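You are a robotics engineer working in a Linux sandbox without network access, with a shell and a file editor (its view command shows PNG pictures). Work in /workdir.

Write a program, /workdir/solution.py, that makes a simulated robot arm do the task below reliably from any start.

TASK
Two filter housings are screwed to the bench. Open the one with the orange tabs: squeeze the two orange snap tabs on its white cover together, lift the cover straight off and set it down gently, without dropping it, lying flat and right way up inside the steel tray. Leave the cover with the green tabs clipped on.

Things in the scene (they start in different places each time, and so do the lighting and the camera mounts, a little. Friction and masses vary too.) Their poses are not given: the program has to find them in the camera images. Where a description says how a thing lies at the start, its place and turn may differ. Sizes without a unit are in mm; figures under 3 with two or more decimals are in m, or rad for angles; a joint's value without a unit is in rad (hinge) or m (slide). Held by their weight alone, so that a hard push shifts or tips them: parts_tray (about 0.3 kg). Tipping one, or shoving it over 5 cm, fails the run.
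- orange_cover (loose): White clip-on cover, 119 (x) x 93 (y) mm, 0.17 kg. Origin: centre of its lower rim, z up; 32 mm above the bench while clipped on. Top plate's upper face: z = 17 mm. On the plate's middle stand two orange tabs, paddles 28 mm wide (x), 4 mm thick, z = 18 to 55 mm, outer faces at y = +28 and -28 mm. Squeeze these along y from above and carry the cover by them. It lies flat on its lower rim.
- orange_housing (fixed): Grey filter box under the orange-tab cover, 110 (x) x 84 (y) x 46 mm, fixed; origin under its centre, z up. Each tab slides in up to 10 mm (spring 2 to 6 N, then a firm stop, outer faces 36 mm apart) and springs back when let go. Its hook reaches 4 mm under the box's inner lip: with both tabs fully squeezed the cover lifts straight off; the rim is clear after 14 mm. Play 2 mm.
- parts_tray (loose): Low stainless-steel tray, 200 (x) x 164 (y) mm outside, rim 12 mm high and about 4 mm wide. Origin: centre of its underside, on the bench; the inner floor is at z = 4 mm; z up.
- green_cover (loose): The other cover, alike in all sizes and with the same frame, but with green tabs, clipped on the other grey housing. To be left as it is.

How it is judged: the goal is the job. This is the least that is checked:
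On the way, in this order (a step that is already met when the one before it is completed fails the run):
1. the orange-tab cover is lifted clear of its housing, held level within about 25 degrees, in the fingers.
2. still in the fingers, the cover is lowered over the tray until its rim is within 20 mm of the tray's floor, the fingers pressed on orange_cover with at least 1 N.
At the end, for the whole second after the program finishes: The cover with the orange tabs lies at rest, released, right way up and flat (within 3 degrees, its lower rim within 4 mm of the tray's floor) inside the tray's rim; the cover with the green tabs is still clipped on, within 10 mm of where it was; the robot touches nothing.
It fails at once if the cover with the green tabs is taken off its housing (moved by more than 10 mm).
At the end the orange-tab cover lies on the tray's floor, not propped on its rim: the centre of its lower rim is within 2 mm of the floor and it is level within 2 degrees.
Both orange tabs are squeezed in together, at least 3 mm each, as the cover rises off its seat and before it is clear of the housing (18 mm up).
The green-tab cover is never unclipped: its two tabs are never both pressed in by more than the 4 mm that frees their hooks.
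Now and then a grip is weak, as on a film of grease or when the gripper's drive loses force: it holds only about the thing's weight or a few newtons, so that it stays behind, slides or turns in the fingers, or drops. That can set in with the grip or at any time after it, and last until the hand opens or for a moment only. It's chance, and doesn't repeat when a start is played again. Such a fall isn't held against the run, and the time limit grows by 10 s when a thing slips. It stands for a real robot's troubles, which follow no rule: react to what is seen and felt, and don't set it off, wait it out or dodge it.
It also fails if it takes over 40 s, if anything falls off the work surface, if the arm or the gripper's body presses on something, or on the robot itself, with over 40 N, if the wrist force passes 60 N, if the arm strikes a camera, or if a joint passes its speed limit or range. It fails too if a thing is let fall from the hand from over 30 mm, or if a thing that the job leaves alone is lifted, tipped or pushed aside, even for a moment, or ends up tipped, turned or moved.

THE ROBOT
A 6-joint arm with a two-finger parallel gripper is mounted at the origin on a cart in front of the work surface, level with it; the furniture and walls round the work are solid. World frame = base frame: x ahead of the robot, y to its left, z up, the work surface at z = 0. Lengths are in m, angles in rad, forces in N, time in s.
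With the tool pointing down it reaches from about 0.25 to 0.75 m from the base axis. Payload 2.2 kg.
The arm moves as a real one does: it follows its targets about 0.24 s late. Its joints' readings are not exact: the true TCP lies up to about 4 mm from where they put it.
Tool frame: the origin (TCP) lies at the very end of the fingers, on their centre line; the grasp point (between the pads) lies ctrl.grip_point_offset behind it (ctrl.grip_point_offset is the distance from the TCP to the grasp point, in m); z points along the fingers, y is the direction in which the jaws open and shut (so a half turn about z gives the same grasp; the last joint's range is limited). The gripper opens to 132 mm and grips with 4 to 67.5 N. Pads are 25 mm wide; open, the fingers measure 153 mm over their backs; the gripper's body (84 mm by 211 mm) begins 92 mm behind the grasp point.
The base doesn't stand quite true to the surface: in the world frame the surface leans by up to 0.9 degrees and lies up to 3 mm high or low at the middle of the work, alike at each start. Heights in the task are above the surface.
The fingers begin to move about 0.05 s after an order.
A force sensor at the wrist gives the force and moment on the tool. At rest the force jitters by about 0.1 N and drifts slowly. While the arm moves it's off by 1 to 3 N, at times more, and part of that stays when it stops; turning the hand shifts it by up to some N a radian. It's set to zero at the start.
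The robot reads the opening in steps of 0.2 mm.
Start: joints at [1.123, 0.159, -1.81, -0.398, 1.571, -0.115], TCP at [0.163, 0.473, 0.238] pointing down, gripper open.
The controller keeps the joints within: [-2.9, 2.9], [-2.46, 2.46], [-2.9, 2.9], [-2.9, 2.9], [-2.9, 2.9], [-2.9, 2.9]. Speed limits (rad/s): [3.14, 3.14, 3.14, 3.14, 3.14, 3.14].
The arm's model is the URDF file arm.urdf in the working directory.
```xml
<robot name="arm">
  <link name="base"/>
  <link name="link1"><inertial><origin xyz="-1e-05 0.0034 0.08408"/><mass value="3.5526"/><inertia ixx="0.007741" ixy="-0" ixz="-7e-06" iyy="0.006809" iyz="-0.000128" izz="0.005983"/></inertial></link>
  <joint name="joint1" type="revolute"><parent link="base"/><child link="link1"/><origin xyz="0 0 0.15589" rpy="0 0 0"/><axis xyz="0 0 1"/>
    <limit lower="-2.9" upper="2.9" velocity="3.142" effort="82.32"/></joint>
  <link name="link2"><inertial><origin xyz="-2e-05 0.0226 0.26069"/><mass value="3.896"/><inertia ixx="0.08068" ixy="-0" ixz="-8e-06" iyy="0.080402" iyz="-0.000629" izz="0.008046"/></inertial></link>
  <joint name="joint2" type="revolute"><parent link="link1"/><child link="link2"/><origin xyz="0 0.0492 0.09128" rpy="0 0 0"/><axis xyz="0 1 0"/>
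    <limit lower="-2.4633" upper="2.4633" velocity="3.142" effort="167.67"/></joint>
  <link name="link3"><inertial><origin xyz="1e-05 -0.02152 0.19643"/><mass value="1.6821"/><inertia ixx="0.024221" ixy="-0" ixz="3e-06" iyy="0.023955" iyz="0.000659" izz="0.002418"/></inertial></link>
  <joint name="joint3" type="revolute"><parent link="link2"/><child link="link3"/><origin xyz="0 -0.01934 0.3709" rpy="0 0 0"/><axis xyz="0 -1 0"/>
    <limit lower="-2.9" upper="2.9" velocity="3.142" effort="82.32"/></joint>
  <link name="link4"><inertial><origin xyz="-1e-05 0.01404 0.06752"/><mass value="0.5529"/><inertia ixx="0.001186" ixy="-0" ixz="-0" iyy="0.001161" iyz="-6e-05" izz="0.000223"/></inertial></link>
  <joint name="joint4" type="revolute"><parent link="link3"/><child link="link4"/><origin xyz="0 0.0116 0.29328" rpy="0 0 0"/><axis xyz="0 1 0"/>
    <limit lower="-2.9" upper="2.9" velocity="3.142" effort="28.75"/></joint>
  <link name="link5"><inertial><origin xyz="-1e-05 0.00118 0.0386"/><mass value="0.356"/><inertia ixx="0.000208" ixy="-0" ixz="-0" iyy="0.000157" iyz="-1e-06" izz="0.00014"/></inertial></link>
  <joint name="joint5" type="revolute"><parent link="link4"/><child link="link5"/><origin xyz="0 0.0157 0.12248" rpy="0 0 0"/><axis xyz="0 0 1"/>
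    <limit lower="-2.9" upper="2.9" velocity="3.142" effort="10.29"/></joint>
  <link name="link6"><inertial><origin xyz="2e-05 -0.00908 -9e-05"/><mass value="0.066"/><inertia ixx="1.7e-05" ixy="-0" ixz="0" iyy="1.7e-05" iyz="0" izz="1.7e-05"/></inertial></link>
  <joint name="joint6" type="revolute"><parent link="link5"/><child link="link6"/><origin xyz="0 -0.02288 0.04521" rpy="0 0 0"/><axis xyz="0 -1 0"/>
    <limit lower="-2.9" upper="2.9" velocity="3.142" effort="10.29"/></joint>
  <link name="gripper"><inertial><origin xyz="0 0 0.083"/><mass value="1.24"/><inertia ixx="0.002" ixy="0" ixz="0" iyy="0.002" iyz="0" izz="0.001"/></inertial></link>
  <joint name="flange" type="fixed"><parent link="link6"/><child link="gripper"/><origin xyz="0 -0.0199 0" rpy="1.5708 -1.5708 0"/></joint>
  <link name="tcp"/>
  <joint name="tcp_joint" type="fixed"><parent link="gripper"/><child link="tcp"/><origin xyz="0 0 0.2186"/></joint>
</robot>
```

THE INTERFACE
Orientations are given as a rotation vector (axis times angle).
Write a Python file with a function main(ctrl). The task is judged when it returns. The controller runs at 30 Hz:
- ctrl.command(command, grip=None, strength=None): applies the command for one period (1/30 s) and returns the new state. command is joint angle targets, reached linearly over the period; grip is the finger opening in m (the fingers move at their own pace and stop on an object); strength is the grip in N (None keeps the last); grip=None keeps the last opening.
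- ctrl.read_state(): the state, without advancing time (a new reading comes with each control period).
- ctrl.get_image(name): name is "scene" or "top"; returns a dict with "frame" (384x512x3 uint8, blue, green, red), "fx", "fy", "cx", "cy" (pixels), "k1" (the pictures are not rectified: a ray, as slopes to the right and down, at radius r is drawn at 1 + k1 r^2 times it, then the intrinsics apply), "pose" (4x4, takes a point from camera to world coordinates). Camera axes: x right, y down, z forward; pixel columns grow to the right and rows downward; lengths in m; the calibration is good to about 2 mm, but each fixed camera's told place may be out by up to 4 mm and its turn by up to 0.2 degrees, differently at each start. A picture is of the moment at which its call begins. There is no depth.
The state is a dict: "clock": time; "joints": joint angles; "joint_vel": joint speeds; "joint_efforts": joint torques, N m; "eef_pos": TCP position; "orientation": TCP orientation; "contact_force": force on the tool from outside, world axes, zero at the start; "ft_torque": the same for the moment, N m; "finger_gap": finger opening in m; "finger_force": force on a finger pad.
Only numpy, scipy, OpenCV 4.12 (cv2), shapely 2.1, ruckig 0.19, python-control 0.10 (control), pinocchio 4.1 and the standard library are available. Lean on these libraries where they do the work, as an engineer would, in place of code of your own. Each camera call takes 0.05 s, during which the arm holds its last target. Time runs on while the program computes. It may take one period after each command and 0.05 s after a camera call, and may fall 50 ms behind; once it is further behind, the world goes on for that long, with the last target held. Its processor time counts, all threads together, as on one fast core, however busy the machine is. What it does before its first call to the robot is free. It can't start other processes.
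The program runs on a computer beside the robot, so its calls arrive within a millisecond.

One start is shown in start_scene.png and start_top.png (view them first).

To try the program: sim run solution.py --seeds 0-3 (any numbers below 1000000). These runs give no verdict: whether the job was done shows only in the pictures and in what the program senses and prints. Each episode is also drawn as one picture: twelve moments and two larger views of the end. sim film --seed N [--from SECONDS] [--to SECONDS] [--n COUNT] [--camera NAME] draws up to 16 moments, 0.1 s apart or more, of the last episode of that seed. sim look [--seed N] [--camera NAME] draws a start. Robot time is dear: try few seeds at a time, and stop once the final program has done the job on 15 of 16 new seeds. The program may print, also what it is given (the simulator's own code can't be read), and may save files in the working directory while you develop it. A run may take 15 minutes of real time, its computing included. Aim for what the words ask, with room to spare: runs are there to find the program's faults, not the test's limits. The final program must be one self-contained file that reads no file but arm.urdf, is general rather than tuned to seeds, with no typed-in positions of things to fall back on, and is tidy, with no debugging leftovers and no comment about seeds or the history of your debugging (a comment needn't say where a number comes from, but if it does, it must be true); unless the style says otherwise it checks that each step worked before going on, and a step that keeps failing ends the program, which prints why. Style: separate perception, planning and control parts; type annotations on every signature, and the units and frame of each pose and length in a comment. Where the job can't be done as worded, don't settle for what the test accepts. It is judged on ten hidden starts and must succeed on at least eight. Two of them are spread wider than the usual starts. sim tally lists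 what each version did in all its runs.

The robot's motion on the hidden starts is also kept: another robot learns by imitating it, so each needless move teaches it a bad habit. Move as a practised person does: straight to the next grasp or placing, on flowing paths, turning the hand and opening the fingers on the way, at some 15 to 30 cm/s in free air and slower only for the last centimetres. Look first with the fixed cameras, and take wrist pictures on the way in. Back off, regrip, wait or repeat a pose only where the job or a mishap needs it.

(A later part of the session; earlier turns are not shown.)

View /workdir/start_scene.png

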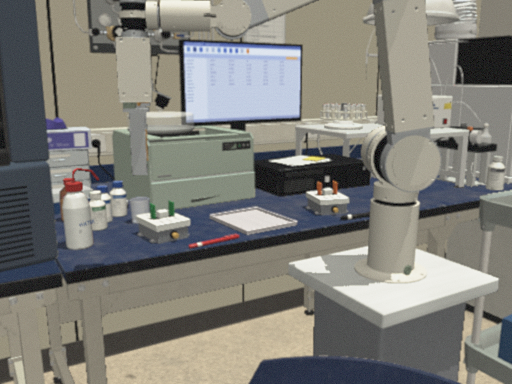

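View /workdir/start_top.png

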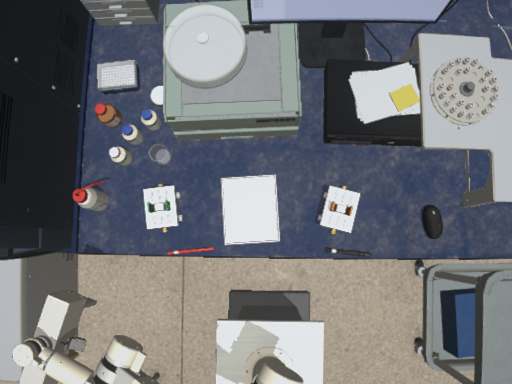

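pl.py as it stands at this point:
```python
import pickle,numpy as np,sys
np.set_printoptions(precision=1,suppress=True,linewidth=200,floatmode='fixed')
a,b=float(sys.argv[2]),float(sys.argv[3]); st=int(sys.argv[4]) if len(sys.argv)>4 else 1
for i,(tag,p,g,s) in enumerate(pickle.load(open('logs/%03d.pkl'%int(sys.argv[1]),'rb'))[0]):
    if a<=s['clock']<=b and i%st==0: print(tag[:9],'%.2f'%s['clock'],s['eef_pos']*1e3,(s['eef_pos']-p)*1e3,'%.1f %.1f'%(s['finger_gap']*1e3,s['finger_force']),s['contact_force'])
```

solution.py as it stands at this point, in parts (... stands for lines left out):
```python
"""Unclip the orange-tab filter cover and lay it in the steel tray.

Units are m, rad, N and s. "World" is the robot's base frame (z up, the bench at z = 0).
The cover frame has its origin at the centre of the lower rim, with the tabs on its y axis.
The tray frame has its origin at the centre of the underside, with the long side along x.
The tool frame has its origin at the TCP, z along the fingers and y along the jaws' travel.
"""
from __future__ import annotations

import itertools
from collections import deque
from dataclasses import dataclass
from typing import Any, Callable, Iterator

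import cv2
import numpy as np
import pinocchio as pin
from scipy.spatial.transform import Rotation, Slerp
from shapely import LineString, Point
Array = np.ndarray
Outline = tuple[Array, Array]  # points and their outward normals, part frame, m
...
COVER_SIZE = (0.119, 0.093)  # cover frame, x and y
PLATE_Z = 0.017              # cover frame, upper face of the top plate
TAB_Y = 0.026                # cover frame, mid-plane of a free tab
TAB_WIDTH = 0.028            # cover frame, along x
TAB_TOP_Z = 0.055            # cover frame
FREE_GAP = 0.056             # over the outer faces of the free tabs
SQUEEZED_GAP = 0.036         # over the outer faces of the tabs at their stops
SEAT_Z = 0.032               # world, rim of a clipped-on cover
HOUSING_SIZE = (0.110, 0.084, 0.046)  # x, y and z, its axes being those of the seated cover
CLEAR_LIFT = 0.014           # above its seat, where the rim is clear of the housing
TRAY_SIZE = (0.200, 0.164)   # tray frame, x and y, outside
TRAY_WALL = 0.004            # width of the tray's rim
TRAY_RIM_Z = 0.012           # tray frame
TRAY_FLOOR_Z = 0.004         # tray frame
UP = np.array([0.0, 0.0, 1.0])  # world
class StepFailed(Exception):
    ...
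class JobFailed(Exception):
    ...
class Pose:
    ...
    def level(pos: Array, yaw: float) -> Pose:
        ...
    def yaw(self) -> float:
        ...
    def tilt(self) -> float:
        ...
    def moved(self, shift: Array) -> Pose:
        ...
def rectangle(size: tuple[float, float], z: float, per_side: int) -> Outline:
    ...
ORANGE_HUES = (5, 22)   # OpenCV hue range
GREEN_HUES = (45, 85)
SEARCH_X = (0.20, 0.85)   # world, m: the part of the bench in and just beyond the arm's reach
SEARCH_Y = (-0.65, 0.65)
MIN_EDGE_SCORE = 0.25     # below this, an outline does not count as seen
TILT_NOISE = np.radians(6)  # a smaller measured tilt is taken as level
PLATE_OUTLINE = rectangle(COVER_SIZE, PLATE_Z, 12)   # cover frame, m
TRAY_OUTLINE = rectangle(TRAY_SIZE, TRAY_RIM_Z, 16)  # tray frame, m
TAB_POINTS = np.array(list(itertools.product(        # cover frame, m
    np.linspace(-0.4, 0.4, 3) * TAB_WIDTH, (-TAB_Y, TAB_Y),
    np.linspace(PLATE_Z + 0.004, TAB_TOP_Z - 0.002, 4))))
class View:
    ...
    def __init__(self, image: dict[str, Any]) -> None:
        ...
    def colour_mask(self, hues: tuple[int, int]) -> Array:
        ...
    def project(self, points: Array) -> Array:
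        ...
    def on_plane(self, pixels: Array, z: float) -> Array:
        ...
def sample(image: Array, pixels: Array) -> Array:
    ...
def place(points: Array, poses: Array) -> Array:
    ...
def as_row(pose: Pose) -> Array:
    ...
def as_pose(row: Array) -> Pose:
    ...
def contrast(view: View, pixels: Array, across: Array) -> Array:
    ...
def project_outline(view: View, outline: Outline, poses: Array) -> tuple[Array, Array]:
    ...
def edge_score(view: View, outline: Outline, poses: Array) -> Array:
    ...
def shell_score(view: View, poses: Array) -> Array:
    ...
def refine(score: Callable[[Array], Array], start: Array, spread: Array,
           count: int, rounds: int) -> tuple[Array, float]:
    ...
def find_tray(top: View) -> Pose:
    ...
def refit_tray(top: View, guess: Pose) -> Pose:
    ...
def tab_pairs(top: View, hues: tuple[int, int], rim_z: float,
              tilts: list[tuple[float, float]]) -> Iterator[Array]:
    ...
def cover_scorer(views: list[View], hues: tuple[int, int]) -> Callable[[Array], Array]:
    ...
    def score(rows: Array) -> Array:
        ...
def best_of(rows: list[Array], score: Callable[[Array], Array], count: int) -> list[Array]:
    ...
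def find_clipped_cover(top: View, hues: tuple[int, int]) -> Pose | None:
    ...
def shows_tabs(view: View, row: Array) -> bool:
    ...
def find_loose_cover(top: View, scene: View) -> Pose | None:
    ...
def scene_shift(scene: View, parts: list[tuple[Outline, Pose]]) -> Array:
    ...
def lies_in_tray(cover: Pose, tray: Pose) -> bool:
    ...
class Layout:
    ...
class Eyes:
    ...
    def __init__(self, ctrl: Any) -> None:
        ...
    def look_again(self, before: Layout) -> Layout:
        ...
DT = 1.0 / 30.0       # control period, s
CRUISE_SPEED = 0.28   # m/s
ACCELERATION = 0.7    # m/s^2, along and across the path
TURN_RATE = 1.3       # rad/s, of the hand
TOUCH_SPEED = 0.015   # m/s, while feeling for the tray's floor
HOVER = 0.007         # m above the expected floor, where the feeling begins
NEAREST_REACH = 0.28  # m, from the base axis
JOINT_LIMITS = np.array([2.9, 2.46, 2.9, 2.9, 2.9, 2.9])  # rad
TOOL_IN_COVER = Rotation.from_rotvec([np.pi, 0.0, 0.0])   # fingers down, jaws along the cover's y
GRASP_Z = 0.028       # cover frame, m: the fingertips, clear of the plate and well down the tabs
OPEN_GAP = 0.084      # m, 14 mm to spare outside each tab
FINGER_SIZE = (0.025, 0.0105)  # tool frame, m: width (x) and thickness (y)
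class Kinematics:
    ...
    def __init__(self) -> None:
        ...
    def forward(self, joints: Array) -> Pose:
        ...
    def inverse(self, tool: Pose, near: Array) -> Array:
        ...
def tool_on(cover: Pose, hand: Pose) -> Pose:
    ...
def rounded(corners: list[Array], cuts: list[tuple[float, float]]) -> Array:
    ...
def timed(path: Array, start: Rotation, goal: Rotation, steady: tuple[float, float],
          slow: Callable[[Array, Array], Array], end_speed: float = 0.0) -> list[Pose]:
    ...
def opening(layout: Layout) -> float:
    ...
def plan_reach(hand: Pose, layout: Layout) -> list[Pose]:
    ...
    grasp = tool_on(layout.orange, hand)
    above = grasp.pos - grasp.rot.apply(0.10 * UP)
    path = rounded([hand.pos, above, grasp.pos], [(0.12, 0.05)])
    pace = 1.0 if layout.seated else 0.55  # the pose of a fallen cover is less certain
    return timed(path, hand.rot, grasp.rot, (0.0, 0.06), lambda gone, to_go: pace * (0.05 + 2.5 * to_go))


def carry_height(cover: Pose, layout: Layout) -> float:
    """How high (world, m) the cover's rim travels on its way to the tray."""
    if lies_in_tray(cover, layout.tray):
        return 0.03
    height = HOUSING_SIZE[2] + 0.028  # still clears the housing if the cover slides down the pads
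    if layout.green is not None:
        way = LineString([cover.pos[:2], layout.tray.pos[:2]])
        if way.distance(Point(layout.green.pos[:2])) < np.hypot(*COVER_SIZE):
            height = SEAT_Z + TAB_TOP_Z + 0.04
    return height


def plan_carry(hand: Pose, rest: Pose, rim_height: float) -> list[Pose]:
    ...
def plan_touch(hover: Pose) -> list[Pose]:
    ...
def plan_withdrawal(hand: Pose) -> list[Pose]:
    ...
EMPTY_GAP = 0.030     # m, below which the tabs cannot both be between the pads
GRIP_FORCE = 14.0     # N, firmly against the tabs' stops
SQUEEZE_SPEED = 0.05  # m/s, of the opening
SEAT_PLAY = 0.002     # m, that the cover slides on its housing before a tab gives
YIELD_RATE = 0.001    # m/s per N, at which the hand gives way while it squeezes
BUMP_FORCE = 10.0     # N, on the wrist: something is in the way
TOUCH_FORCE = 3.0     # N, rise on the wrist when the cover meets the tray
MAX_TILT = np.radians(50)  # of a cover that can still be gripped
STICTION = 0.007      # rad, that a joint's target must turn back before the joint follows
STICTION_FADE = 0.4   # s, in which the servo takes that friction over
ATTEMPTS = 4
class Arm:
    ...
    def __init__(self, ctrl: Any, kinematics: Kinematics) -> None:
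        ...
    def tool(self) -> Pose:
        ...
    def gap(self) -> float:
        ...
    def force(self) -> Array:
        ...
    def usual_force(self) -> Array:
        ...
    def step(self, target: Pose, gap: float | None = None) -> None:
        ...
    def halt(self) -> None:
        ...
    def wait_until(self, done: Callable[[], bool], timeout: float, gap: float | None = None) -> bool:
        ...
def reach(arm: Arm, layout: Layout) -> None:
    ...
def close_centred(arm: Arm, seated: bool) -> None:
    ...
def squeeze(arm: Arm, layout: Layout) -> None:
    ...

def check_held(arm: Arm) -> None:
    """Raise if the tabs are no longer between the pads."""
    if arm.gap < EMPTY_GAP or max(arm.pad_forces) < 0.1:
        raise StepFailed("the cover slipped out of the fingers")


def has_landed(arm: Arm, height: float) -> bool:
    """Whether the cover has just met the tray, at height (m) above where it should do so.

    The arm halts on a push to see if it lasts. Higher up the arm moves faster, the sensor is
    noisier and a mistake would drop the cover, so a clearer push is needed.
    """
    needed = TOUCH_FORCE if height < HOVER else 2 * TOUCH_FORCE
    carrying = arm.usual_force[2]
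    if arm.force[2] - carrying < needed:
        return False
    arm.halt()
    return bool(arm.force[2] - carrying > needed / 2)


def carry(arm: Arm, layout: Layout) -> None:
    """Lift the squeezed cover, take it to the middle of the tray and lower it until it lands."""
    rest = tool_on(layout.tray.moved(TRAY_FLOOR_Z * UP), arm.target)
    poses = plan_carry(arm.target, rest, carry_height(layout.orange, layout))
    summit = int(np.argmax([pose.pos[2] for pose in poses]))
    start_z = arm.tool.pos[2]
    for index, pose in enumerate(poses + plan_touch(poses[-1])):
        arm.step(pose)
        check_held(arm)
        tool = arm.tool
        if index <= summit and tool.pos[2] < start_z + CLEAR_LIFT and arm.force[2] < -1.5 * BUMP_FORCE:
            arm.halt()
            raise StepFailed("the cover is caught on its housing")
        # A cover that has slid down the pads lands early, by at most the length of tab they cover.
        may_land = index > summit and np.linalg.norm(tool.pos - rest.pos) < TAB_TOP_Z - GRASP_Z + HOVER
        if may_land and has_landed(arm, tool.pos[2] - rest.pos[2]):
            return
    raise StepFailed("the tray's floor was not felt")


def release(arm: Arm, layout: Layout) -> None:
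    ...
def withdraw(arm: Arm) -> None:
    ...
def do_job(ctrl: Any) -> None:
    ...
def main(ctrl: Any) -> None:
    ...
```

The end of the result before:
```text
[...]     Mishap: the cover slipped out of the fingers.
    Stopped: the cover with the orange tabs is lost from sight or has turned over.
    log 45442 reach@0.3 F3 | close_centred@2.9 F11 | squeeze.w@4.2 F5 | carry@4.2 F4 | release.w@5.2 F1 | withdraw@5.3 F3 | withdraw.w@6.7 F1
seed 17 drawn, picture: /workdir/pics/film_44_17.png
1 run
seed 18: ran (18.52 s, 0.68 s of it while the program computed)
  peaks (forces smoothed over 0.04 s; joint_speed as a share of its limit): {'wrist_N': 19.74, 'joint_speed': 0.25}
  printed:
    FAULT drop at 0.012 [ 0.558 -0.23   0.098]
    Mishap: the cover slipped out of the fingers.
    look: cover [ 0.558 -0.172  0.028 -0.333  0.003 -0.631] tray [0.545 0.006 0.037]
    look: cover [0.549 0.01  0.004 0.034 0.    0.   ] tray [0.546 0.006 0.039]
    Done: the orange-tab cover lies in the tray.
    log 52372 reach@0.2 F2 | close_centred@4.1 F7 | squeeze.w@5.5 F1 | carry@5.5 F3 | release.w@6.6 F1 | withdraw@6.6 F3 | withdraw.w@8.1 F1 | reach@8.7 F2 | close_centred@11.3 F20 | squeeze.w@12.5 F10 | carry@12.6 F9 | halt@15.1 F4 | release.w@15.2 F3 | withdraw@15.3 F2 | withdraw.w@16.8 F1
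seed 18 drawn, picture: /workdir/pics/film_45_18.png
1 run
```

```bash
cd /workdir; sim film --seed 17 --from 4.8 --to 5.9 --n 12; python pl.py 45442 4.6 5.5; python pl.py 52372 11.1 12.7 2
```

View /workdir/pics/film_44_17.png

```text
picture: /workdir/pics/part_2_17.png
carry 4.62 [534.7 223.1  70.3] [ -1.2  -0.3 -18.2] 35.1 14.0 [ 0.6  0.3 -1.3]
carry 4.66 [534.9 223.2  72.7] [ -1.0   0.8 -18.3] 35.1 14.0 [ 0.3  0.3 -2.1]
carry 4.69 [535.2 223.3  75.3] [ -0.6   2.7 -17.9] 35.1 14.0 [ 0.6 -0.2 -1.9]
carry 4.72 [535.4 223.3  78.1] [ -0.3   5.6 -17.2] 35.1 14.0 [ 1.4  0.4 -1.7]
carry 4.76 [535.6 223.3  80.9] [  0.1   9.5 -16.3] 35.1 14.0 [ 0.3  0.7 -1.5]
carry 4.79 [535.6 222.8  83.6] [  0.3  13.8 -15.2] 35.1 14.0 [ 0.6  0.6 -1.2]
carry 4.83 [535.5 221.9  86.0] [  0.4  18.6 -14.0] 35.1 14.0 [ 0.3  0.1 -1.2]
carry 4.86 [535.5 220.4  88.4] [  0.7  23.7 -12.5] 35.1 14.0 [ 0.2  0.9 -1.1]
carry 4.89 [536.0 218.5  91.1] [  1.5  29.2 -10.5] 35.1 14.0 [ 0.8  1.4 -1.3]
carry 4.92 [537.0 216.0  94.0] [ 2.9 34.9 -7.9] 35.1 14.0 [ 1.2  1.4 -0.7]
carry 4.96 [537.7 212.7  96.6] [ 4.0 40.5 -5.4] 35.1 14.0 [ 1.6  1.9 -0.3]
carry 4.99 [538.0 208.3  98.5] [ 4.7 45.5 -3.5] 36.2 5.7 [ 0.7  1.8 -0.5]
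carry 5.03 [537.6 203.1  99.6] [ 4.7 49.5 -2.4] 41.4 4.5 [ 1.3  1.4 -0.7]
carry 5.06 [536.7 196.9 100.2] [ 4.2 52.7 -1.8] 48.5 3.0 [ 1.2  1.0 -0.4]
carry 5.09 [535.7 189.9 100.4] [ 3.6 55.1 -1.6] 56.5 0.4 [ 0.7  0.3 -0.0]
carry 5.12 [534.7 182.5 100.5] [ 3.0 57.0 -1.5] 61.3 0.0 [-0.1 -0.8  0.0]
carry 5.16 [534.1 174.7 100.8] [ 2.8 58.5 -1.2] 63.7 0.0 [-0.4 -0.5  0.3]
carry 5.19 [533.9 166.6 101.2] [ 3.0 59.7 -0.8] 64.8 0.0 [ 0.0 -0.5  0.1]
release.w 5.22 [533.7 158.2 101.7] [ 2.9 51.3 -0.3] 65.5 0.0 [0.6 0.4 1.1]
withdraw 5.26 [533.6 149.6 102.0] [ 2.7 42.7 -0.6] 66.8 0.0 [0.6 0.0 0.3]
withdraw 5.29 [533.3 141.3 102.3] [ 2.4 34.4 -1.3] 71.9 0.0 [ 0.3 -1.2  0.9]
withdraw 5.33 [532.8 133.8 102.4] [ 2.0 26.9 -3.1] 78.0 0.0 [ 0.5 -1.0  0.4]
withdraw 5.36 [532.4 127.5 102.6] [ 1.5 20.6 -5.6] 81.1 0.0 [ 0.1 -1.2  0.5]
withdraw 5.39 [532.2 122.4 103.0] [ 1.3 15.5 -8.7] 82.5 0.0 [-0.1 -0.5  0.7]
withdraw 5.42 [532.2 118.5 103.8] [  1.4  11.6 -12.1] 83.3 0.0 [ 0.4 -0.8  0.0]
withdraw 5.46 [532.7 115.5 105.2] [  1.8   8.6 -15.6] 83.6 0.0 [ 0.3 -0.9 -0.3]
withdraw 5.49 [533.5 113.4 107.2] [  2.6   6.5 -19.1] 83.8 0.0 [ 1.4 -0.4  0.0]
reach 11.15 [ 565.5 -150.8   60.1] [1.4 4.4 6.9] 92.0 0.0 [ 0.3 -0.5 -0.5]
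reach 11.22 [ 565.0 -152.3   57.8] [1.2 3.9 6.2] 92.0 0.0 [ 0.6 -0.4 -0.1]
reach 11.28 [ 564.5 -153.6   55.8] [0.9 3.1 4.9] 92.0 0.0 [ 0.9 -0.4  0.1]
close_cen 11.35 [ 564.1 -154.8   54.1] [0.5 1.9 3.1] 91.5 0.0 [ 0.2 -0.5 -0.3]
close_cen 11.42 [ 563.7 -155.6   52.7] [0.2 1.1 1.8] 89.1 0.0 [ 0.2 -0.3 -0.4]
close_cen 11.48 [ 563.5 -156.1   51.9] [-0.0  0.6  0.9] 86.0 0.0 [ 0.3 -0.1  0.0]
close_cen 11.55 [ 563.5 -156.5   51.4] [-0.1  0.2  0.5] 82.7 0.0 [ 0.4 -0.4 -0.3]
close_cen 11.62 [ 563.5 -156.6   51.2] [-0.0  0.1  0.3] 79.4 0.0 [ 0.2 -0.4  0.0]
close_cen 11.68 [ 563.6 -156.7   51.1] [-0.0  0.0  0.2] 76.1 0.0 [ 0.4 -0.5  0.1]
close_cen 11.75 [ 563.6 -156.7   51.1] [-0.0 -0.0  0.1] 72.7 0.0 [ 0.3 -0.3 -0.0]
close_cen 11.82 [ 563.6 -156.7   51.0] [-0.0 -0.0  0.1] 69.4 0.0 [ 0.3 -0.4 -0.0]
close_cen 11.88 [ 563.5 -156.8   51.0] [-0.0 -0.1  0.1] 66.1 0.8 [-0.3 -0.6  0.6]
close_cen 11.95 [ 563.8 -157.5   51.7] [ 0.3 -0.8  0.8] 62.8 2.4 [-1.2 -1.5  5.4]
close_cen 12.02 [ 564.2 -158.1   52.4] [ 0.6 -1.4  1.1] 59.5 4.4 [-2.7 -1.6 11.2]
close_cen 12.08 [ 564.2 -159.1   53.0] [ 0.8 -2.4  1.0] 56.2 7.0 [-5.2 -1.7 18.4]
close_cen 12.15 [ 564.4 -159.7   53.4] [ 1.0 -3.0  0.4] 52.9 9.4 [-1.7 -2.5 18.7]
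close_cen 12.22 [ 564.4 -160.1   53.7] [ 1.0 -3.4 -0.5] 49.6 10.6 [-1.7 -3.9 18.2]
close_cen 12.28 [ 564.3 -160.6   54.2] [ 1.0 -3.7 -1.0] 46.3 11.3 [-3.5 -6.1 14.8]
close_cen 12.35 [ 564.2 -161.0   54.8] [ 1.0 -3.9 -1.3] 43.0 11.7 [-3.1 -7.0 13.6]
close_cen 12.42 [ 563.9 -161.5   55.5] [ 0.8 -4.1 -1.3] 39.7 14.4 [-4.8 -7.4 16.1]
close_cen 12.48 [ 564.3 -161.1   56.3] [ 1.3 -3.5 -1.5] 37.5 14.6 [ 1.0 -0.4 12.3]
carry 12.55 [ 564.2 -160.7   56.5] [ 1.3 -3.1 -1.8] 37.5 14.5 [ 2.5 -0.5  9.0]
carry 12.62 [ 564.0 -160.6   56.6] [ 1.0 -3.0 -3.6] 37.5 14.4 [ 2.3 -0.8  7.2]
carry 12.68 [ 563.6 -160.4   56.7] [ 0.6 -2.8 -6.4] 37.5 14.2 [ 1.8 -1.1  5.5]
```

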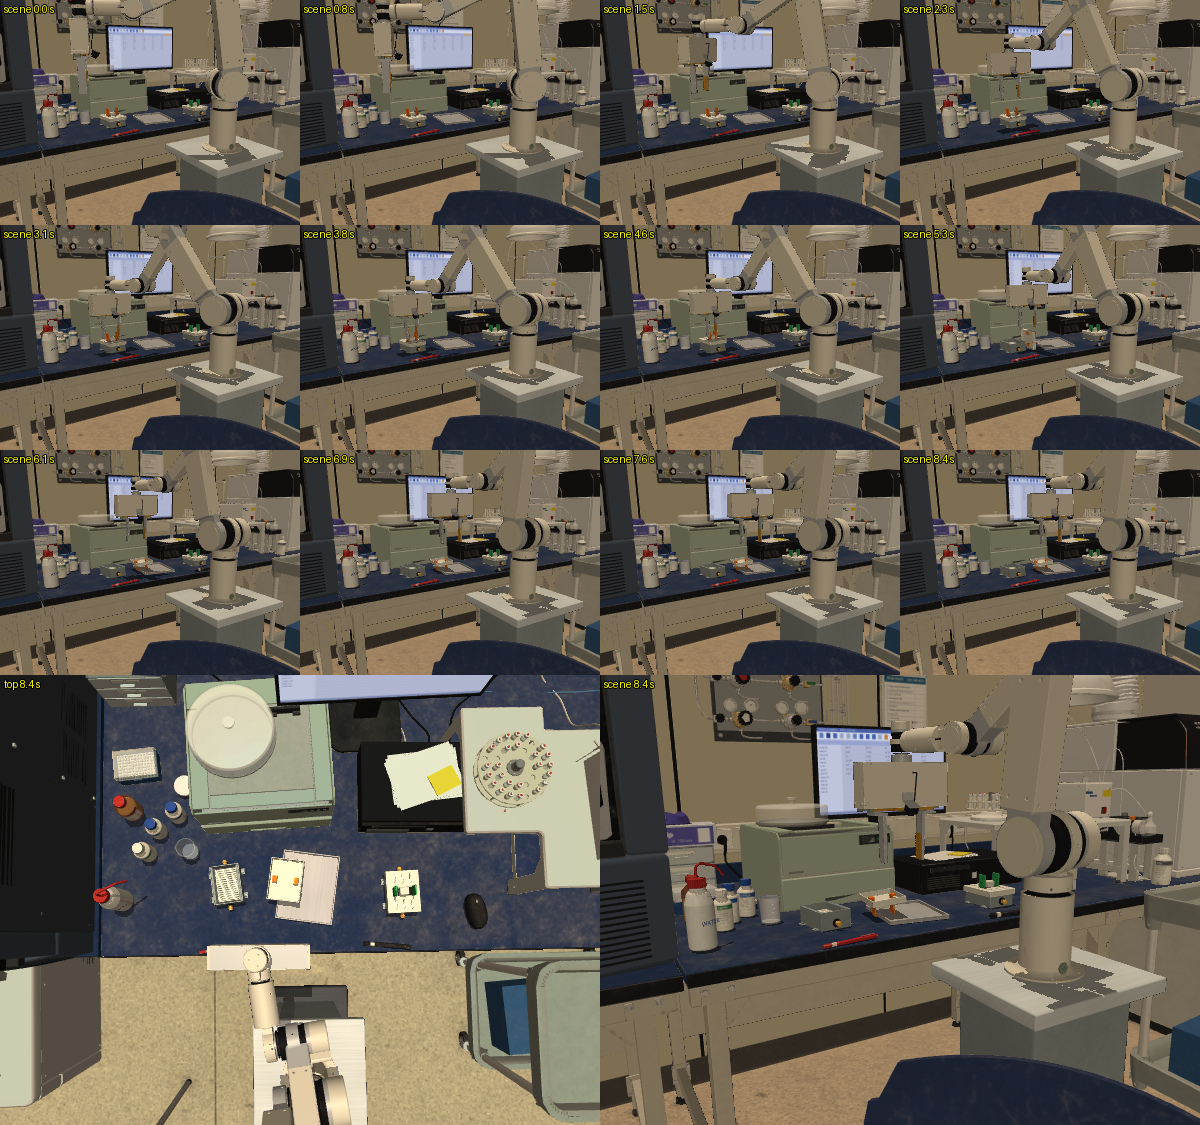

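```bash
cd /workdir; python - <<'E'
s=open('solution.py').read()
def between(a,b,new):
    global s
    i=s.index(a); j=s.index(b,i); s=s[:i]+new+s[j:]
def rep(a,b):
    global s
    assert s.count(a)==1,a; s=s.replace(a,b)
rep('def carry_height(cover: Pose, layout: Layout)','def carry_height(layout: Layout)')
rep('if lies_in_tray(cover, layout.tray):','if lies_in_tray(layout.orange, layout.tray):')
rep('LineString([cover.pos[:2],','LineString([layout.orange.pos[:2],')
rep('carry_height(layout.orange, layout)','carry_height(layout)')
rep('def has_landed(','''def check_free(arm: Arm, lifted: Array) -> None:
    """Halt and raise if the cover snags while it is being lifted, by lifted (world, m) so far."""
    held_down = arm.force[2] < -1.5 * BUMP_FORCE
    held_back = lifted[2] > 0.003 and np.linalg.norm(arm.force[:2]) > 2 * BUMP_FORCE
    if np.linalg.norm(lifted[:2]) < COVER_SIZE[0] / 2 and (held_down or held_back):
        arm.halt()
        raise StepFailed("the cover is caught on its housing")


def has_landed(''')
between('    start_z = arm.tool','        # A cover that has slid','''    start = arm.tool.pos  # world, m
    for index, pose in enumerate(poses + plan_touch(poses[-1])):
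        arm.step(pose)
        tool = arm.tool
        check_held(arm)
        check_free(arm, tool.pos - start)
''')
rep('''    """Unclip the''' if False else '''The tool frame has its origin at the TCP, z along the fingers and y along the jaws' travel.
''','''The tool frame has its origin at the TCP, z along the fingers and y along the jaws' travel.
A "pose row" is a part's world pose as x, y, z (m), yaw, pitch, roll (rad).
''')
open('solution.py','w').write(s)
E
sed -n 305,490p solution.py; awk 'length>110' solution.py; sim run solution.py --seeds 100-107
```

```text
        # A small shift of the picture is a sideways shift of the part, scaled by its depth.
        depth = (pose.pos - scene.origin) @ scene.axes[:, 2]
        rows = np.tile(as_row(pose), (len(shifts), 1))
        rows[:, :3] += (shifts / scene.focal * depth) @ scene.axes[:, :2].T
        total += edge_score(scene, outline, rows)
    return shifts[np.argmax(total)]


def lies_in_tray(cover: Pose, tray: Pose) -> bool:
    """Whether a cover (world) is low, level and wholly inside the tray's rim, so on its floor."""
    corners = np.array(list(itertools.product((-0.5, 0.5), (-0.5, 0.5), (0.0,)))) * [*COVER_SIZE, 0.0]
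    in_tray = tray.rot.inv().apply(cover.pos + cover.rot.apply(corners) - tray.pos)
    inside = np.all(np.abs(in_tray[:, :2]) < np.array(TRAY_SIZE) / 2 - TRAY_WALL - 0.003)
    return bool(inside and cover.pos[2] < TRAY_FLOOR_Z + 0.02 and cover.tilt < np.radians(15))


@dataclass(frozen=True)
class Layout:
    """The poses (world) of the parts."""

    orange: Pose
    tray: Pose
    housing: Pose       # that of the orange-tab cover, its origin on the bench
    green: Pose | None  # None if that cover is not seen
    seated: bool        # whether the orange-tab cover sits on its housing, rather than lying loose


class Eyes:
    """Finds the parts with the fixed cameras."""

    def __init__(self, ctrl: Any) -> None:
        """Take the first look, with both covers on their housings and the arm out of the way."""
        self.ctrl = ctrl
        self.first_scene = ctrl.get_image("scene")
        top = View(ctrl.get_image("top"))
        orange = find_clipped_cover(top, ORANGE_HUES)
        if orange is None:
            raise JobFailed("the cover with the orange tabs is not to be seen")
        self.start = Layout(orange, find_tray(top), orange.moved(-SEAT_Z * UP),
                            find_clipped_cover(top, GREEN_HUES), seated=True)

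    def look_again(self, before: Layout) -> Layout:
        """The layout once the orange-tab cover may be anywhere."""
        top, scene = View(self.ctrl.get_image("top")), View(self.ctrl.get_image("scene"))
        known = [(TRAY_OUTLINE, self.start.tray)]
        known += [(PLATE_OUTLINE, pose) for pose in (self.start.orange, self.start.green) if pose]
        scene.centre += scene_shift(View(self.first_scene), known)
        orange = find_loose_cover(top, scene)
        if orange is None:
            raise JobFailed("the cover with the orange tabs is lost from sight or has turned over")
        tray = refit_tray(top, before.tray)
        seated = bool(np.linalg.norm((orange.pos - before.housing.pos)[:2]) < 0.008)
        if seated:  # clipped on again, or resting on its hooks a little higher
            z = np.clip(orange.pos[2], SEAT_Z, SEAT_Z + CLEAR_LIFT)
            orange = Pose.level(np.array([*orange.pos[:2], z]), orange.yaw)
        elif lies_in_tray(orange, tray):
            orange = Pose.level(np.array([*orange.pos[:2], TRAY_FLOOR_Z]), orange.yaw)
        elif orange.tilt < TILT_NOISE:
            orange = Pose.level(orange.pos, orange.yaw)
        return Layout(orange, tray, before.housing, before.green, seated)


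# ------------------------------------------------------------------ planning

DT = 1.0 / 30.0       # control period, s
CRUISE_SPEED = 0.28   # m/s
ACCELERATION = 0.7    # m/s^2, along and across the path
TURN_RATE = 1.3       # rad/s, of the hand
TOUCH_SPEED = 0.015   # m/s, while feeling for the tray's floor
HOVER = 0.007         # m above the expected floor, where the feeling begins
NEAREST_REACH = 0.28  # m, from the base axis
JOINT_LIMITS = np.array([2.9, 2.46, 2.9, 2.9, 2.9, 2.9])  # rad
TOOL_IN_COVER = Rotation.from_rotvec([np.pi, 0.0, 0.0])   # fingers down, jaws along the cover's y
GRASP_Z = 0.028       # cover frame, m: the fingertips, clear of the plate and well down the tabs
OPEN_GAP = 0.084      # m, 14 mm to spare outside each tab
FINGER_SIZE = (0.025, 0.0105)  # tool frame, m: width (x) and thickness (y)


class Kinematics:
    """Forward and inverse kinematics of the TCP."""

    def __init__(self) -> None:
        self.model = pin.buildModelFromUrdf("arm.urdf")
        self.data = self.model.createData()
        self.tcp = self.model.getFrameId("tcp")

    def forward(self, joints: Array) -> Pose:
        """The tool's pose (world) at joints (rad)."""
        pin.framesForwardKinematics(self.model, self.data, joints)
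        frame = self.data.oMf[self.tcp]
        return Pose(frame.translation.copy(), Rotation.from_matrix(frame.rotation))

    def inverse(self, tool: Pose, near: Array) -> Array:
        """The joints (rad) next to near that put the tool at its pose (world)."""
        target = pin.SE3(tool.rot.as_matrix(), tool.pos)
        joints = near.copy()
        for _ in range(30):
            pin.framesForwardKinematics(self.model, self.data, joints)
            error = pin.log6(self.data.oMf[self.tcp].actInv(target)).vector
            if np.linalg.norm(error) < 1e-6 and np.all(np.abs(joints) < JOINT_LIMITS):
                return joints
            jacobian = pin.computeFrameJacobian(self.model, self.data, joints, self.tcp)
            joints += np.linalg.solve(jacobian.T @ jacobian + 1e-6 * np.eye(6), jacobian.T @ error)
        raise JobFailed(f"the arm cannot reach {np.round(tool.pos, 3)}")


def tool_on(cover: Pose, hand: Pose) -> Pose:
    """The tool pose (world) that grips a cover at this pose, the one with less turn from hand."""
    pos = cover.pos + cover.rot.apply(GRASP_Z * UP)
    options = [Pose(pos, cover.rot * Rotation.from_rotvec(turn * UP) * TOOL_IN_COVER)
               for turn in (0.0, np.pi)]
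    # With the tool pointing down, the last joint's angle is the TCP's bearing less the tool's yaw.
    bearing = np.arctan2(pos[1], pos[0])
    usable = [tool for tool in options if np.cos(bearing - tool.yaw) > np.cos(2.4)]
    return min(usable, key=lambda tool: (hand.rot.inv() * tool.rot).magnitude())


def rounded(corners: list[Array], cuts: list[tuple[float, float]]) -> Array:
    """Close-set points along a polyline (world, m), each bend cut by (before, after) lengths (m)."""
    points = [corners[0]]
    for before, corner, after, (cut_in, cut_out) in zip(corners, corners[1:], corners[2:], cuts):
        a, b = (corner + (end - corner) * min(1.0, cut / (np.linalg.norm(end - corner) + 1e-9))
                for end, cut in ((before, cut_in), (after, cut_out)))
        points += [(1 - u) ** 2 * a + 2 * u * (1 - u) * corner + u ** 2 * b for u in np.linspace(0, 1, 40)]
    points = np.array(points + [corners[-1]])
    travel = np.concatenate([[0.0], np.cumsum(np.linalg.norm(np.diff(points, axis=0), axis=1))])
    even = np.linspace(0.0, travel[-1], max(int(travel[-1] / 0.001), 5))
    return np.column_stack([np.interp(even, travel, axis) for axis in points.T])


def timed(path: Array, start: Rotation, goal: Rotation, steady: tuple[float, float],
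          slow: Callable[[Array, Array], Array], end_speed: float = 0.0) -> list[Pose]:
    """Tool poses (world), one a period, along evenly spaced path points (world, m).

    The hand turns from start to goal, except over the first and last steady lengths (m).
    slow gives a speed limit (m/s) from the distances (m) gone and to go.
    """
    step = np.linalg.norm(np.diff(path, axis=0), axis=1).mean()
    gone = np.arange(len(path)) * step
    phase = np.clip((gone - steady[0]) / max(gone[-1] - sum(steady), 0.01), 0.0, 1.0)
    turned = phase ** 2 * (3 - 2 * phase)
    # Tilting the hand swings the whole wrist about the TCP, so it is done more slowly than turning.
    turn = np.linalg.norm((goal * start.inv()).as_rotvec() * [2.2, 2.2, 1.0])
    turn_per_m = np.gradient(turned, step) * turn
    curvature = np.linalg.norm(np.gradient(np.gradient(path, step, axis=0), step, axis=0), axis=1)
    speed = np.minimum.reduce([np.minimum(slow(gone, gone[-1] - gone), CRUISE_SPEED),
                               np.sqrt(ACCELERATION / (curvature + 1e-9)),
                               TURN_RATE / (turn_per_m + 1e-9)])
    speed[0], speed[-1] = 0.0, end_speed
    gain = 2 * ACCELERATION * gone
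    squared = np.minimum(np.minimum.accumulate(speed ** 2 - gain) + gain,
                         np.minimum.accumulate((speed ** 2 + gain)[::-1])[::-1] - gain)
    speed = np.sqrt(np.maximum(squared, 0.0))
    times = np.concatenate([[0.0], np.cumsum(2 * step / (speed[1:] + speed[:-1]))])
    at = np.interp(np.arange(1, np.ceil(times[-1] / DT) + 1) * DT, times, gone)
    rots = Slerp([0, 1], Rotation.concatenate([start, goal]))(np.interp(at, gone, turned))
    positions = np.column_stack([np.interp(at, gone, axis) for axis in path.T])
    return [Pose(pos, rot) for pos, rot in zip(positions, rots)]


def opening(layout: Layout) -> float:
    """The finger opening (m) for coming round the tabs: less where the fingers would be cramped."""
    if layout.seated:
        return OPEN_GAP
    for gap in (OPEN_GAP + 0.008, OPEN_GAP, OPEN_GAP - 0.006):
        backs = np.array(list(itertools.product(np.linspace(-0.5, 0.5, 5), (-0.5, 0.5), (1.0,))))
        backs *= [FINGER_SIZE[0], gap + 2 * FINGER_SIZE[1], GRASP_Z]  # cover frame
        tips = layout.orange.pos + layout.orange.rot.apply(backs)
        by_housing = np.abs(layout.housing.rot.inv().apply(tips - layout.housing.pos))
        cramped = np.all(by_housing < np.array(HOUSING_SIZE) * [0.5, 0.5, 1.0] + 0.008, axis=1)
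        if not cramped.any() and tips[:, 2].min() > TRAY_RIM_Z:
            return gap
    return OPEN_GAP - 0.01


def plan_reach(hand: Pose, layout: Layout) -> list[Pose]:
    """Tool poses (world) from hand to the orange tabs, coming in along the fingers."""
    grasp = tool_on(layout.orange, hand)
    above = grasp.pos - grasp.rot.apply(0.10 * UP)
    path = rounded([hand.pos, above, grasp.pos], [(0.12, 0.05)])
    pace = 1.0 if layout.seated else 0.55  # the pose of a fallen cover is less certain
    return timed(path, hand.rot, grasp.rot, (0.0, 0.06), lambda gone, to_go: pace * (0.05 + 2.5 * to_go))


def carry_height(layout: Layout) -> float:
    """How high (world, m) the cover's rim travels on its way to the tray."""
seed 100: ran (11.1 s, 0.3 s of it while the program computed)
  peaks (forces smoothed over 0.04 s; joint_speed as a share of its limit): {'wrist_N': 5.72, 'joint_speed': 0.45}
  printed:
    Done: the orange-tab cover lies in the tray.
seed 101: ran (11.47 s, 0.28 s of it while the program computed)
  peaks (forces smoothed over 0.04 s; joint_speed as a share of its limit): {'wrist_N': 8.3, 'joint_speed': 0.25}
  printed:
    Done: the orange-tab cover lies in the tray.
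seed 102: ran (10.58 s, 0.22 s of it while the program computed)
  peaks (forces smoothed over 0.04 s; joint_speed as a share of its limit): {'wrist_N': 8.18, 'joint_speed': 0.31}
  printed:
    Done: the orange-tab cover lies in the tray.
seed 103: ran (12.43 s, 0.23 s of it while the program computed)
  peaks (forces smoothed over 0.04 s; joint_speed as a share of its limit): {'wrist_N': 8.13, 'joint_speed': 0.29}
  printed:
    Done: the orange-tab cover lies in the tray.
seed 104: ran (10.34 s, 0.28 s of it while the program computed)
  peaks (forces smoothed over 0.04 s; joint_speed as a share of its limit): {'wrist_N': 7.3, 'joint_speed': 0.35}
  printed:
    Done: the orange-tab cover lies in the tray.
seed 105: ran (10.56 s, 0.36 s of it while the program computed)
  peaks (forces smoothed over 0.04 s; joint_speed as a share of its limit): {'wrist_N': 10.1, 'joint_speed': 0.3}
  printed:
    Done: the orange-tab cover lies in the tray.
seed 106: ran (11.9 s, 0.37 s of it while the program computed)
  peaks (forces smoothed over 0.04 s; joint_speed as a share of its limit): {'wrist_N': 10.26, 'joint_speed': 0.26}
  printed:
    Done: the orange-tab cover lies in the tray.
seed 107: ran (9.89 s, 0.29 s of it while the program computed)
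  peaks (forces smoothed over 0.04 s; joint_speed as a share of its limit): {'wrist_N': 7.09, 'joint_speed': 0.3}
  printed:
    Done: the orange-tab cover lies in the tray.
seed 100 drawn, picture: /workdir/pics/film_53_100.png
seed 101 drawn, picture: /workdir/pics/film_53_101.png
seed 102 drawn, picture: /workdir/pics/film_53_102.png
seed 103 drawn, picture: /workdir/pics/film_53_103.png
seed 104 drawn, picture: /workdir/pics/film_53_104.png
seed 105 drawn, picture: /workdir/pics/film_53_105.png
seed 106 drawn, picture: /workdir/pics/film_53_106.png
seed 107 drawn, picture: /workdir/pics/film_53_107.png
8 run
```

```bash
cd /workdir; python - <<'E'
s=open('solution.py').read()
def between(a,b,new):
    global s
    i=s.index(a); j=s.index(b,i); s=s[:i]+new+s[j:]
def rep(a,b):
    global s
    assert s.count(a)==1,a; s=s.replace(a,b)
between('def tool_on(','def rounded(','''def bearing(tool: Pose) -> float:
    """The direction (world, rad) of the TCP from the base axis."""
    return float(np.arctan2(tool.pos[1], tool.pos[0]))


def wrist_angle(tool: Pose) -> float:
    """The last joint's angle (rad) for a tool pose (world) that points down."""
    return (bearing(tool) - tool.yaw + np.pi) % (2 * np.pi) - np.pi


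def turn_between(a: Pose, b: Pose) -> float:
    """How far (rad) the hand turns between two tool poses (world), within the wrist's range."""
    return abs(bearing(a) - wrist_angle(a) - bearing(b) + wrist_angle(b))


def grips_on(cover: Pose) -> list[Pose]:
    """The tool poses (world) that hold a cover at this pose, with wrist range to spare."""
    pos = cover.pos + cover.rot.apply(GRASP_Z * UP)
    options = [Pose(pos, cover.rot * Rotation.from_rotvec(turn * UP) * TOOL_IN_COVER)
               for turn in (0.0, np.pi)]
    return [tool for tool in options if abs(wrist_angle(tool)) < JOINT_LIMITS[5] - 0.5]


def choose_rest(hand: Pose, tray: Pose) -> Pose:
    """The tool pose (world) with the cover lengthwise on the middle of the tray's floor."""
    return min(grips_on(tray.moved(TRAY_FLOOR_Z * UP)), key=lambda rest: turn_between(hand, rest))


def choose_grasp(hand: Pose, layout: Layout) -> Pose:
    """The tool pose (world) on the orange tabs that needs least turning, above all when loaded."""
    return min(grips_on(layout.orange), key=lambda grasp: (
        turn_between(hand, grasp) + 3 * turn_between(grasp, choose_rest(grasp, layout.tray))))


''')
rep('tool_on(layout.orange, hand)','choose_grasp(hand, layout)')
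rep('tool_on(layout.tray.moved(TRAY_FLOOR_Z * UP), arm.target)','choose_rest(arm.target, layout.tray)')
open('solution.py','w').write(s)
E
cat > tk.py <<'E'
from solution import *
kin=Kinematics(); rng=np.random.default_rng(1); q0=np.array([1.123,0.159,-1.81,-0.398,1.571,-0.115]); worst=0; bad=0; mt=0
for n in range(400):
    o=Pose.level([rng.uniform(.4,.63),rng.choice([-1,1])*rng.uniform(.15,.43),SEAT_Z],rng.uniform(-3.14,3.14)); t=Pose.level([rng.uniform(.42,.6),rng.uniform(-.15,.15),0],rng.uniform(-1.57,1.57))
    l=Layout(o,t,o,None,True); P=plan_reach(kin.forward(q0),l); r=choose_rest(P[-1],t); mt=max(mt,turn_between(P[-1],r)); P+=plan_carry(P[-1],r,carry_height(l)); P+=plan_withdrawal(r.moved(HOVER*UP)); q=q0
    try:
        for p in P: q2=kin.inverse(p,q); worst=max(worst,np.abs(q2-q).max()/DT); q=q2
    except JobFailed as e: bad+=1; print(e,as_row(o),as_row(t))
print(worst,bad,mt)
E
python tk.py
```

```text
1.9020638660281197 0 2.171133077385221
```

```bash
cd /workdir; sim run solution.py --seeds 200-215 > out.txt; grep -v 'drawn\|printed' out.txt | sed 's/(forces smoothed.*limit)//' | paste -sd' ' | sed 's/seed /\nseed /g'; sim tally | tail -3; python - <<'E'
import cv2,numpy as np,re
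fs=re.findall(r'picture: (\S+)',open('/workdir/out.txt').read())
ims=[]
for f in fs:
    im=cv2.imread(f); ims.append(np.vstack([im[830:970,110:510],im[850:970,720:1120]]))
cv2.imwrite('/workdir/m.png',np.vstack([np.hstack(ims[i:i+4]) for i in range(0,16,4)]))
E
```

View /workdir/m.png

```text

seed 200: ran (10.14 s, 0.28 s of it while the program computed)   peaks : {'wrist_N': 7.89, 'joint_speed': 0.45}     Done: the orange-tab cover lies in the tray. 
seed 201: ran (10.39 s, 0.33 s of it while the program computed)   peaks : {'wrist_N': 10.1, 'joint_speed': 0.31}     Done: the orange-tab cover lies in the tray. 
seed 202: ran (10.28 s, 0.28 s of it while the program computed)   peaks : {'wrist_N': 7.99, 'joint_speed': 0.27}     Done: the orange-tab cover lies in the tray. 
seed 203: ran (10.52 s, 0.36 s of it while the program computed)   peaks : {'wrist_N': 6.57, 'joint_speed': 0.24}     Done: the orange-tab cover lies in the tray. 
seed 204: ran (10.42 s, 0.25 s of it while the program computed)   peaks : {'wrist_N': 7.44, 'joint_speed': 0.32}     Done: the orange-tab cover lies in the tray. 
seed 205: ran (10.38 s, 0.32 s of it while the program computed)   peaks : {'wrist_N': 7.9, 'joint_speed': 0.31}     Done: the orange-tab cover lies in the tray. 
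seed 206: ran (9.92 s, 0.23 s of it while the program computed)   peaks : {'wrist_N': 6.92, 'joint_speed': 0.34}     Done: the orange-tab cover lies in the tray. 
seed 207: ran (10.24 s, 0.31 s of it while the program computed)   peaks : {'wrist_N': 8.94, 'joint_speed': 0.28}     Done: the orange-tab cover lies in the tray. 
seed 208: ran (10.04 s, 0.34 s of it while the program computed)   peaks : {'wrist_N': 6.94, 'joint_speed': 0.25}     Done: the orange-tab cover lies in the tray. 
seed 209: ran (11.36 s, 0.29 s of it while the program computed)   peaks : {'wrist_N': 7.4, 'joint_speed': 0.24}     Done: the orange-tab cover lies in the tray. 
seed 210: ran (11.77 s, 0.33 s of it while the program computed)   peaks : {'wrist_N': 8.38, 'joint_speed': 0.45}     Done: the orange-tab cover lies in the tray. 
seed 211: ran (10.02 s, 0.32 s of it while the program computed)   peaks : {'wrist_N': 6.32, 'joint_speed': 0.25}     Done: the orange-tab cover lies in the tray. 
seed 212: ran (12.37 s, 0.31 s of it while the program computed)   peaks : {'wrist_N': 8.21, 'joint_speed': 0.29}     Done: the orange-tab cover lies in the tray. 
seed 213: ran (11.02 s, 0.26 s of it while the program computed)   peaks : {'wrist_N': 9.04, 'joint_speed': 0.27}     Done: the orange-tab cover lies in the tray. 
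seed 214: ran (10.12 s, 0.22 s of it while the program computed)   peaks : {'wrist_N': 8.76, 'joint_speed': 0.29}     Done: the orange-tab cover lies in the tray. 
seed 215: ran (10.47 s, 0.27 s of it while the program computed)   peaks : {'wrist_N': 8.75, 'joint_speed': 0.25}     Done: the orange-tab cover lies in the tray. 16 run
version 19, dev.py: 1 runs, on seeds 18; peak wrist force 20 N, highest fall 18 mm, largest shift of a thing to be left alone 0 mm
version 20, solution.py: 8 runs, on seeds 100-107; peak wrist force 10 N, highest fall 0 mm, largest shift of a thing to be left alone 0 mm
version 21, solution.py as it stands: 16 runs, on seeds 200-215; peak wrist force 10 N, highest fall 0 mm, largest shift of a thing to be left alone 0 mm
```

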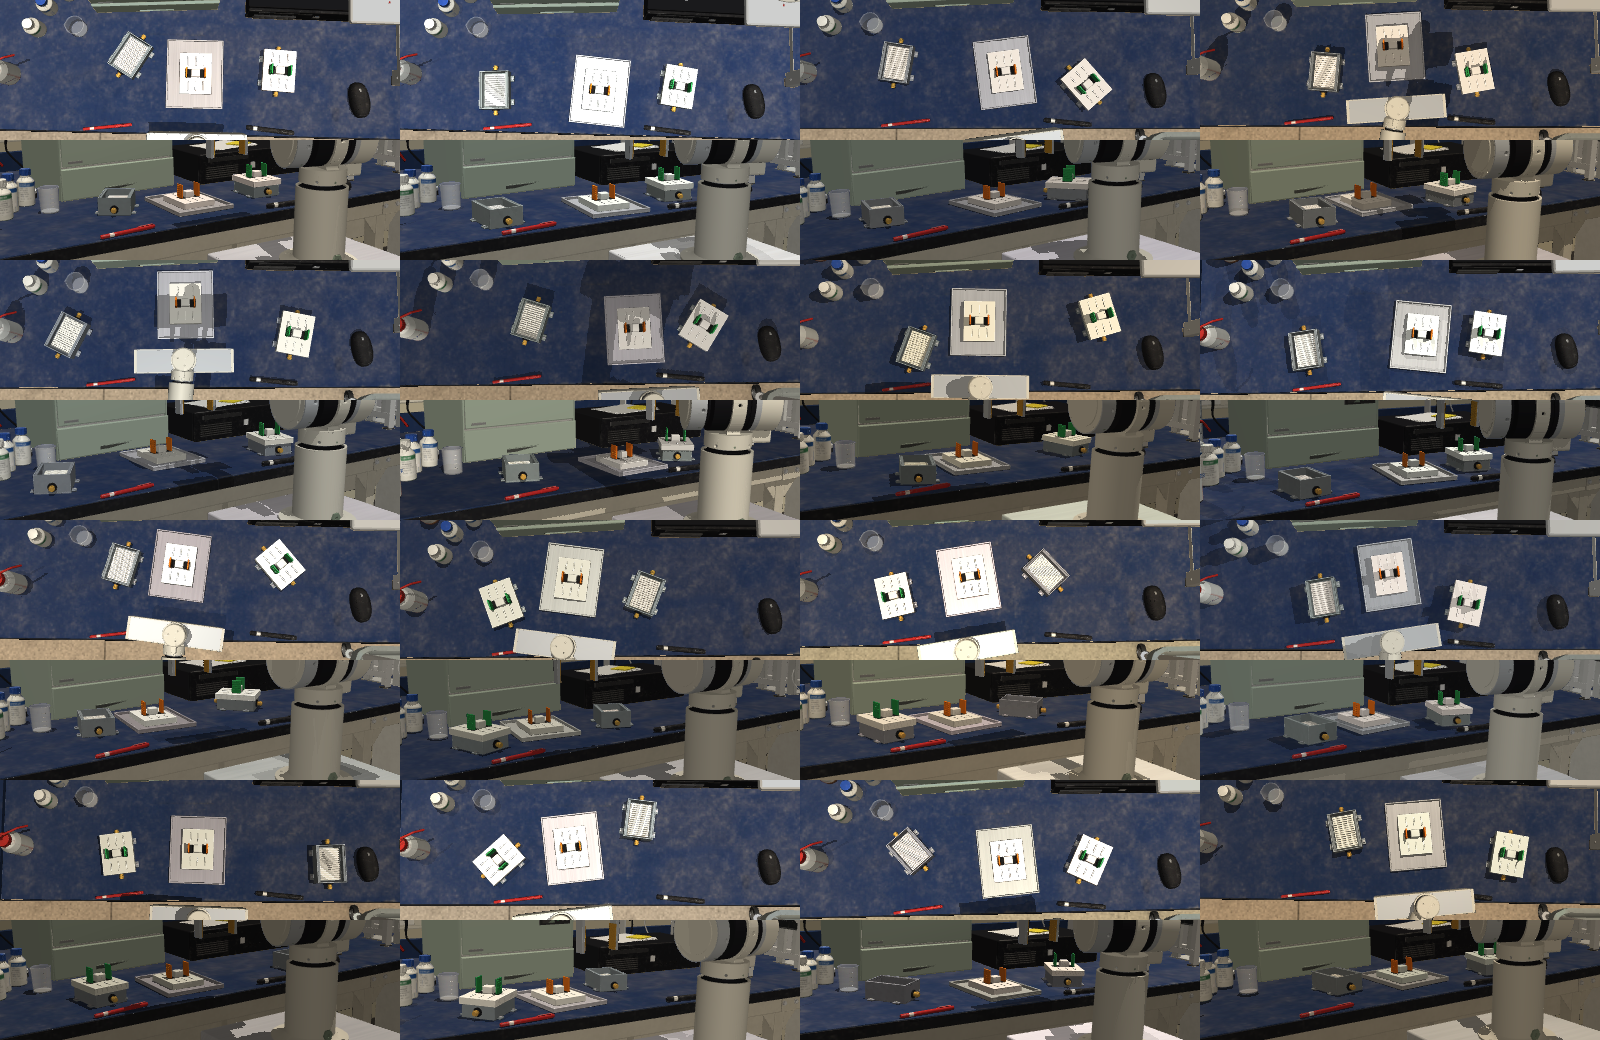

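```bash
cd /workdir; mkdir -p scratch; mv data logs *.pkl *.txt m*.png z.png scratch/; for f in *.py; do [ $f = solution.py ] || mv $f scratch/; done; rm -rf __pycache__; ls; sim tally | tail -1
```

```text
arm.urdf
pics
scratch
solution.py
start_scene.png
start_top.png
version 21, solution.py as it stands: 16 runs, on seeds 200-215; peak wrist force 10 N, highest fall 0 mm, largest shift of a thing to be left alone 0 mm
```

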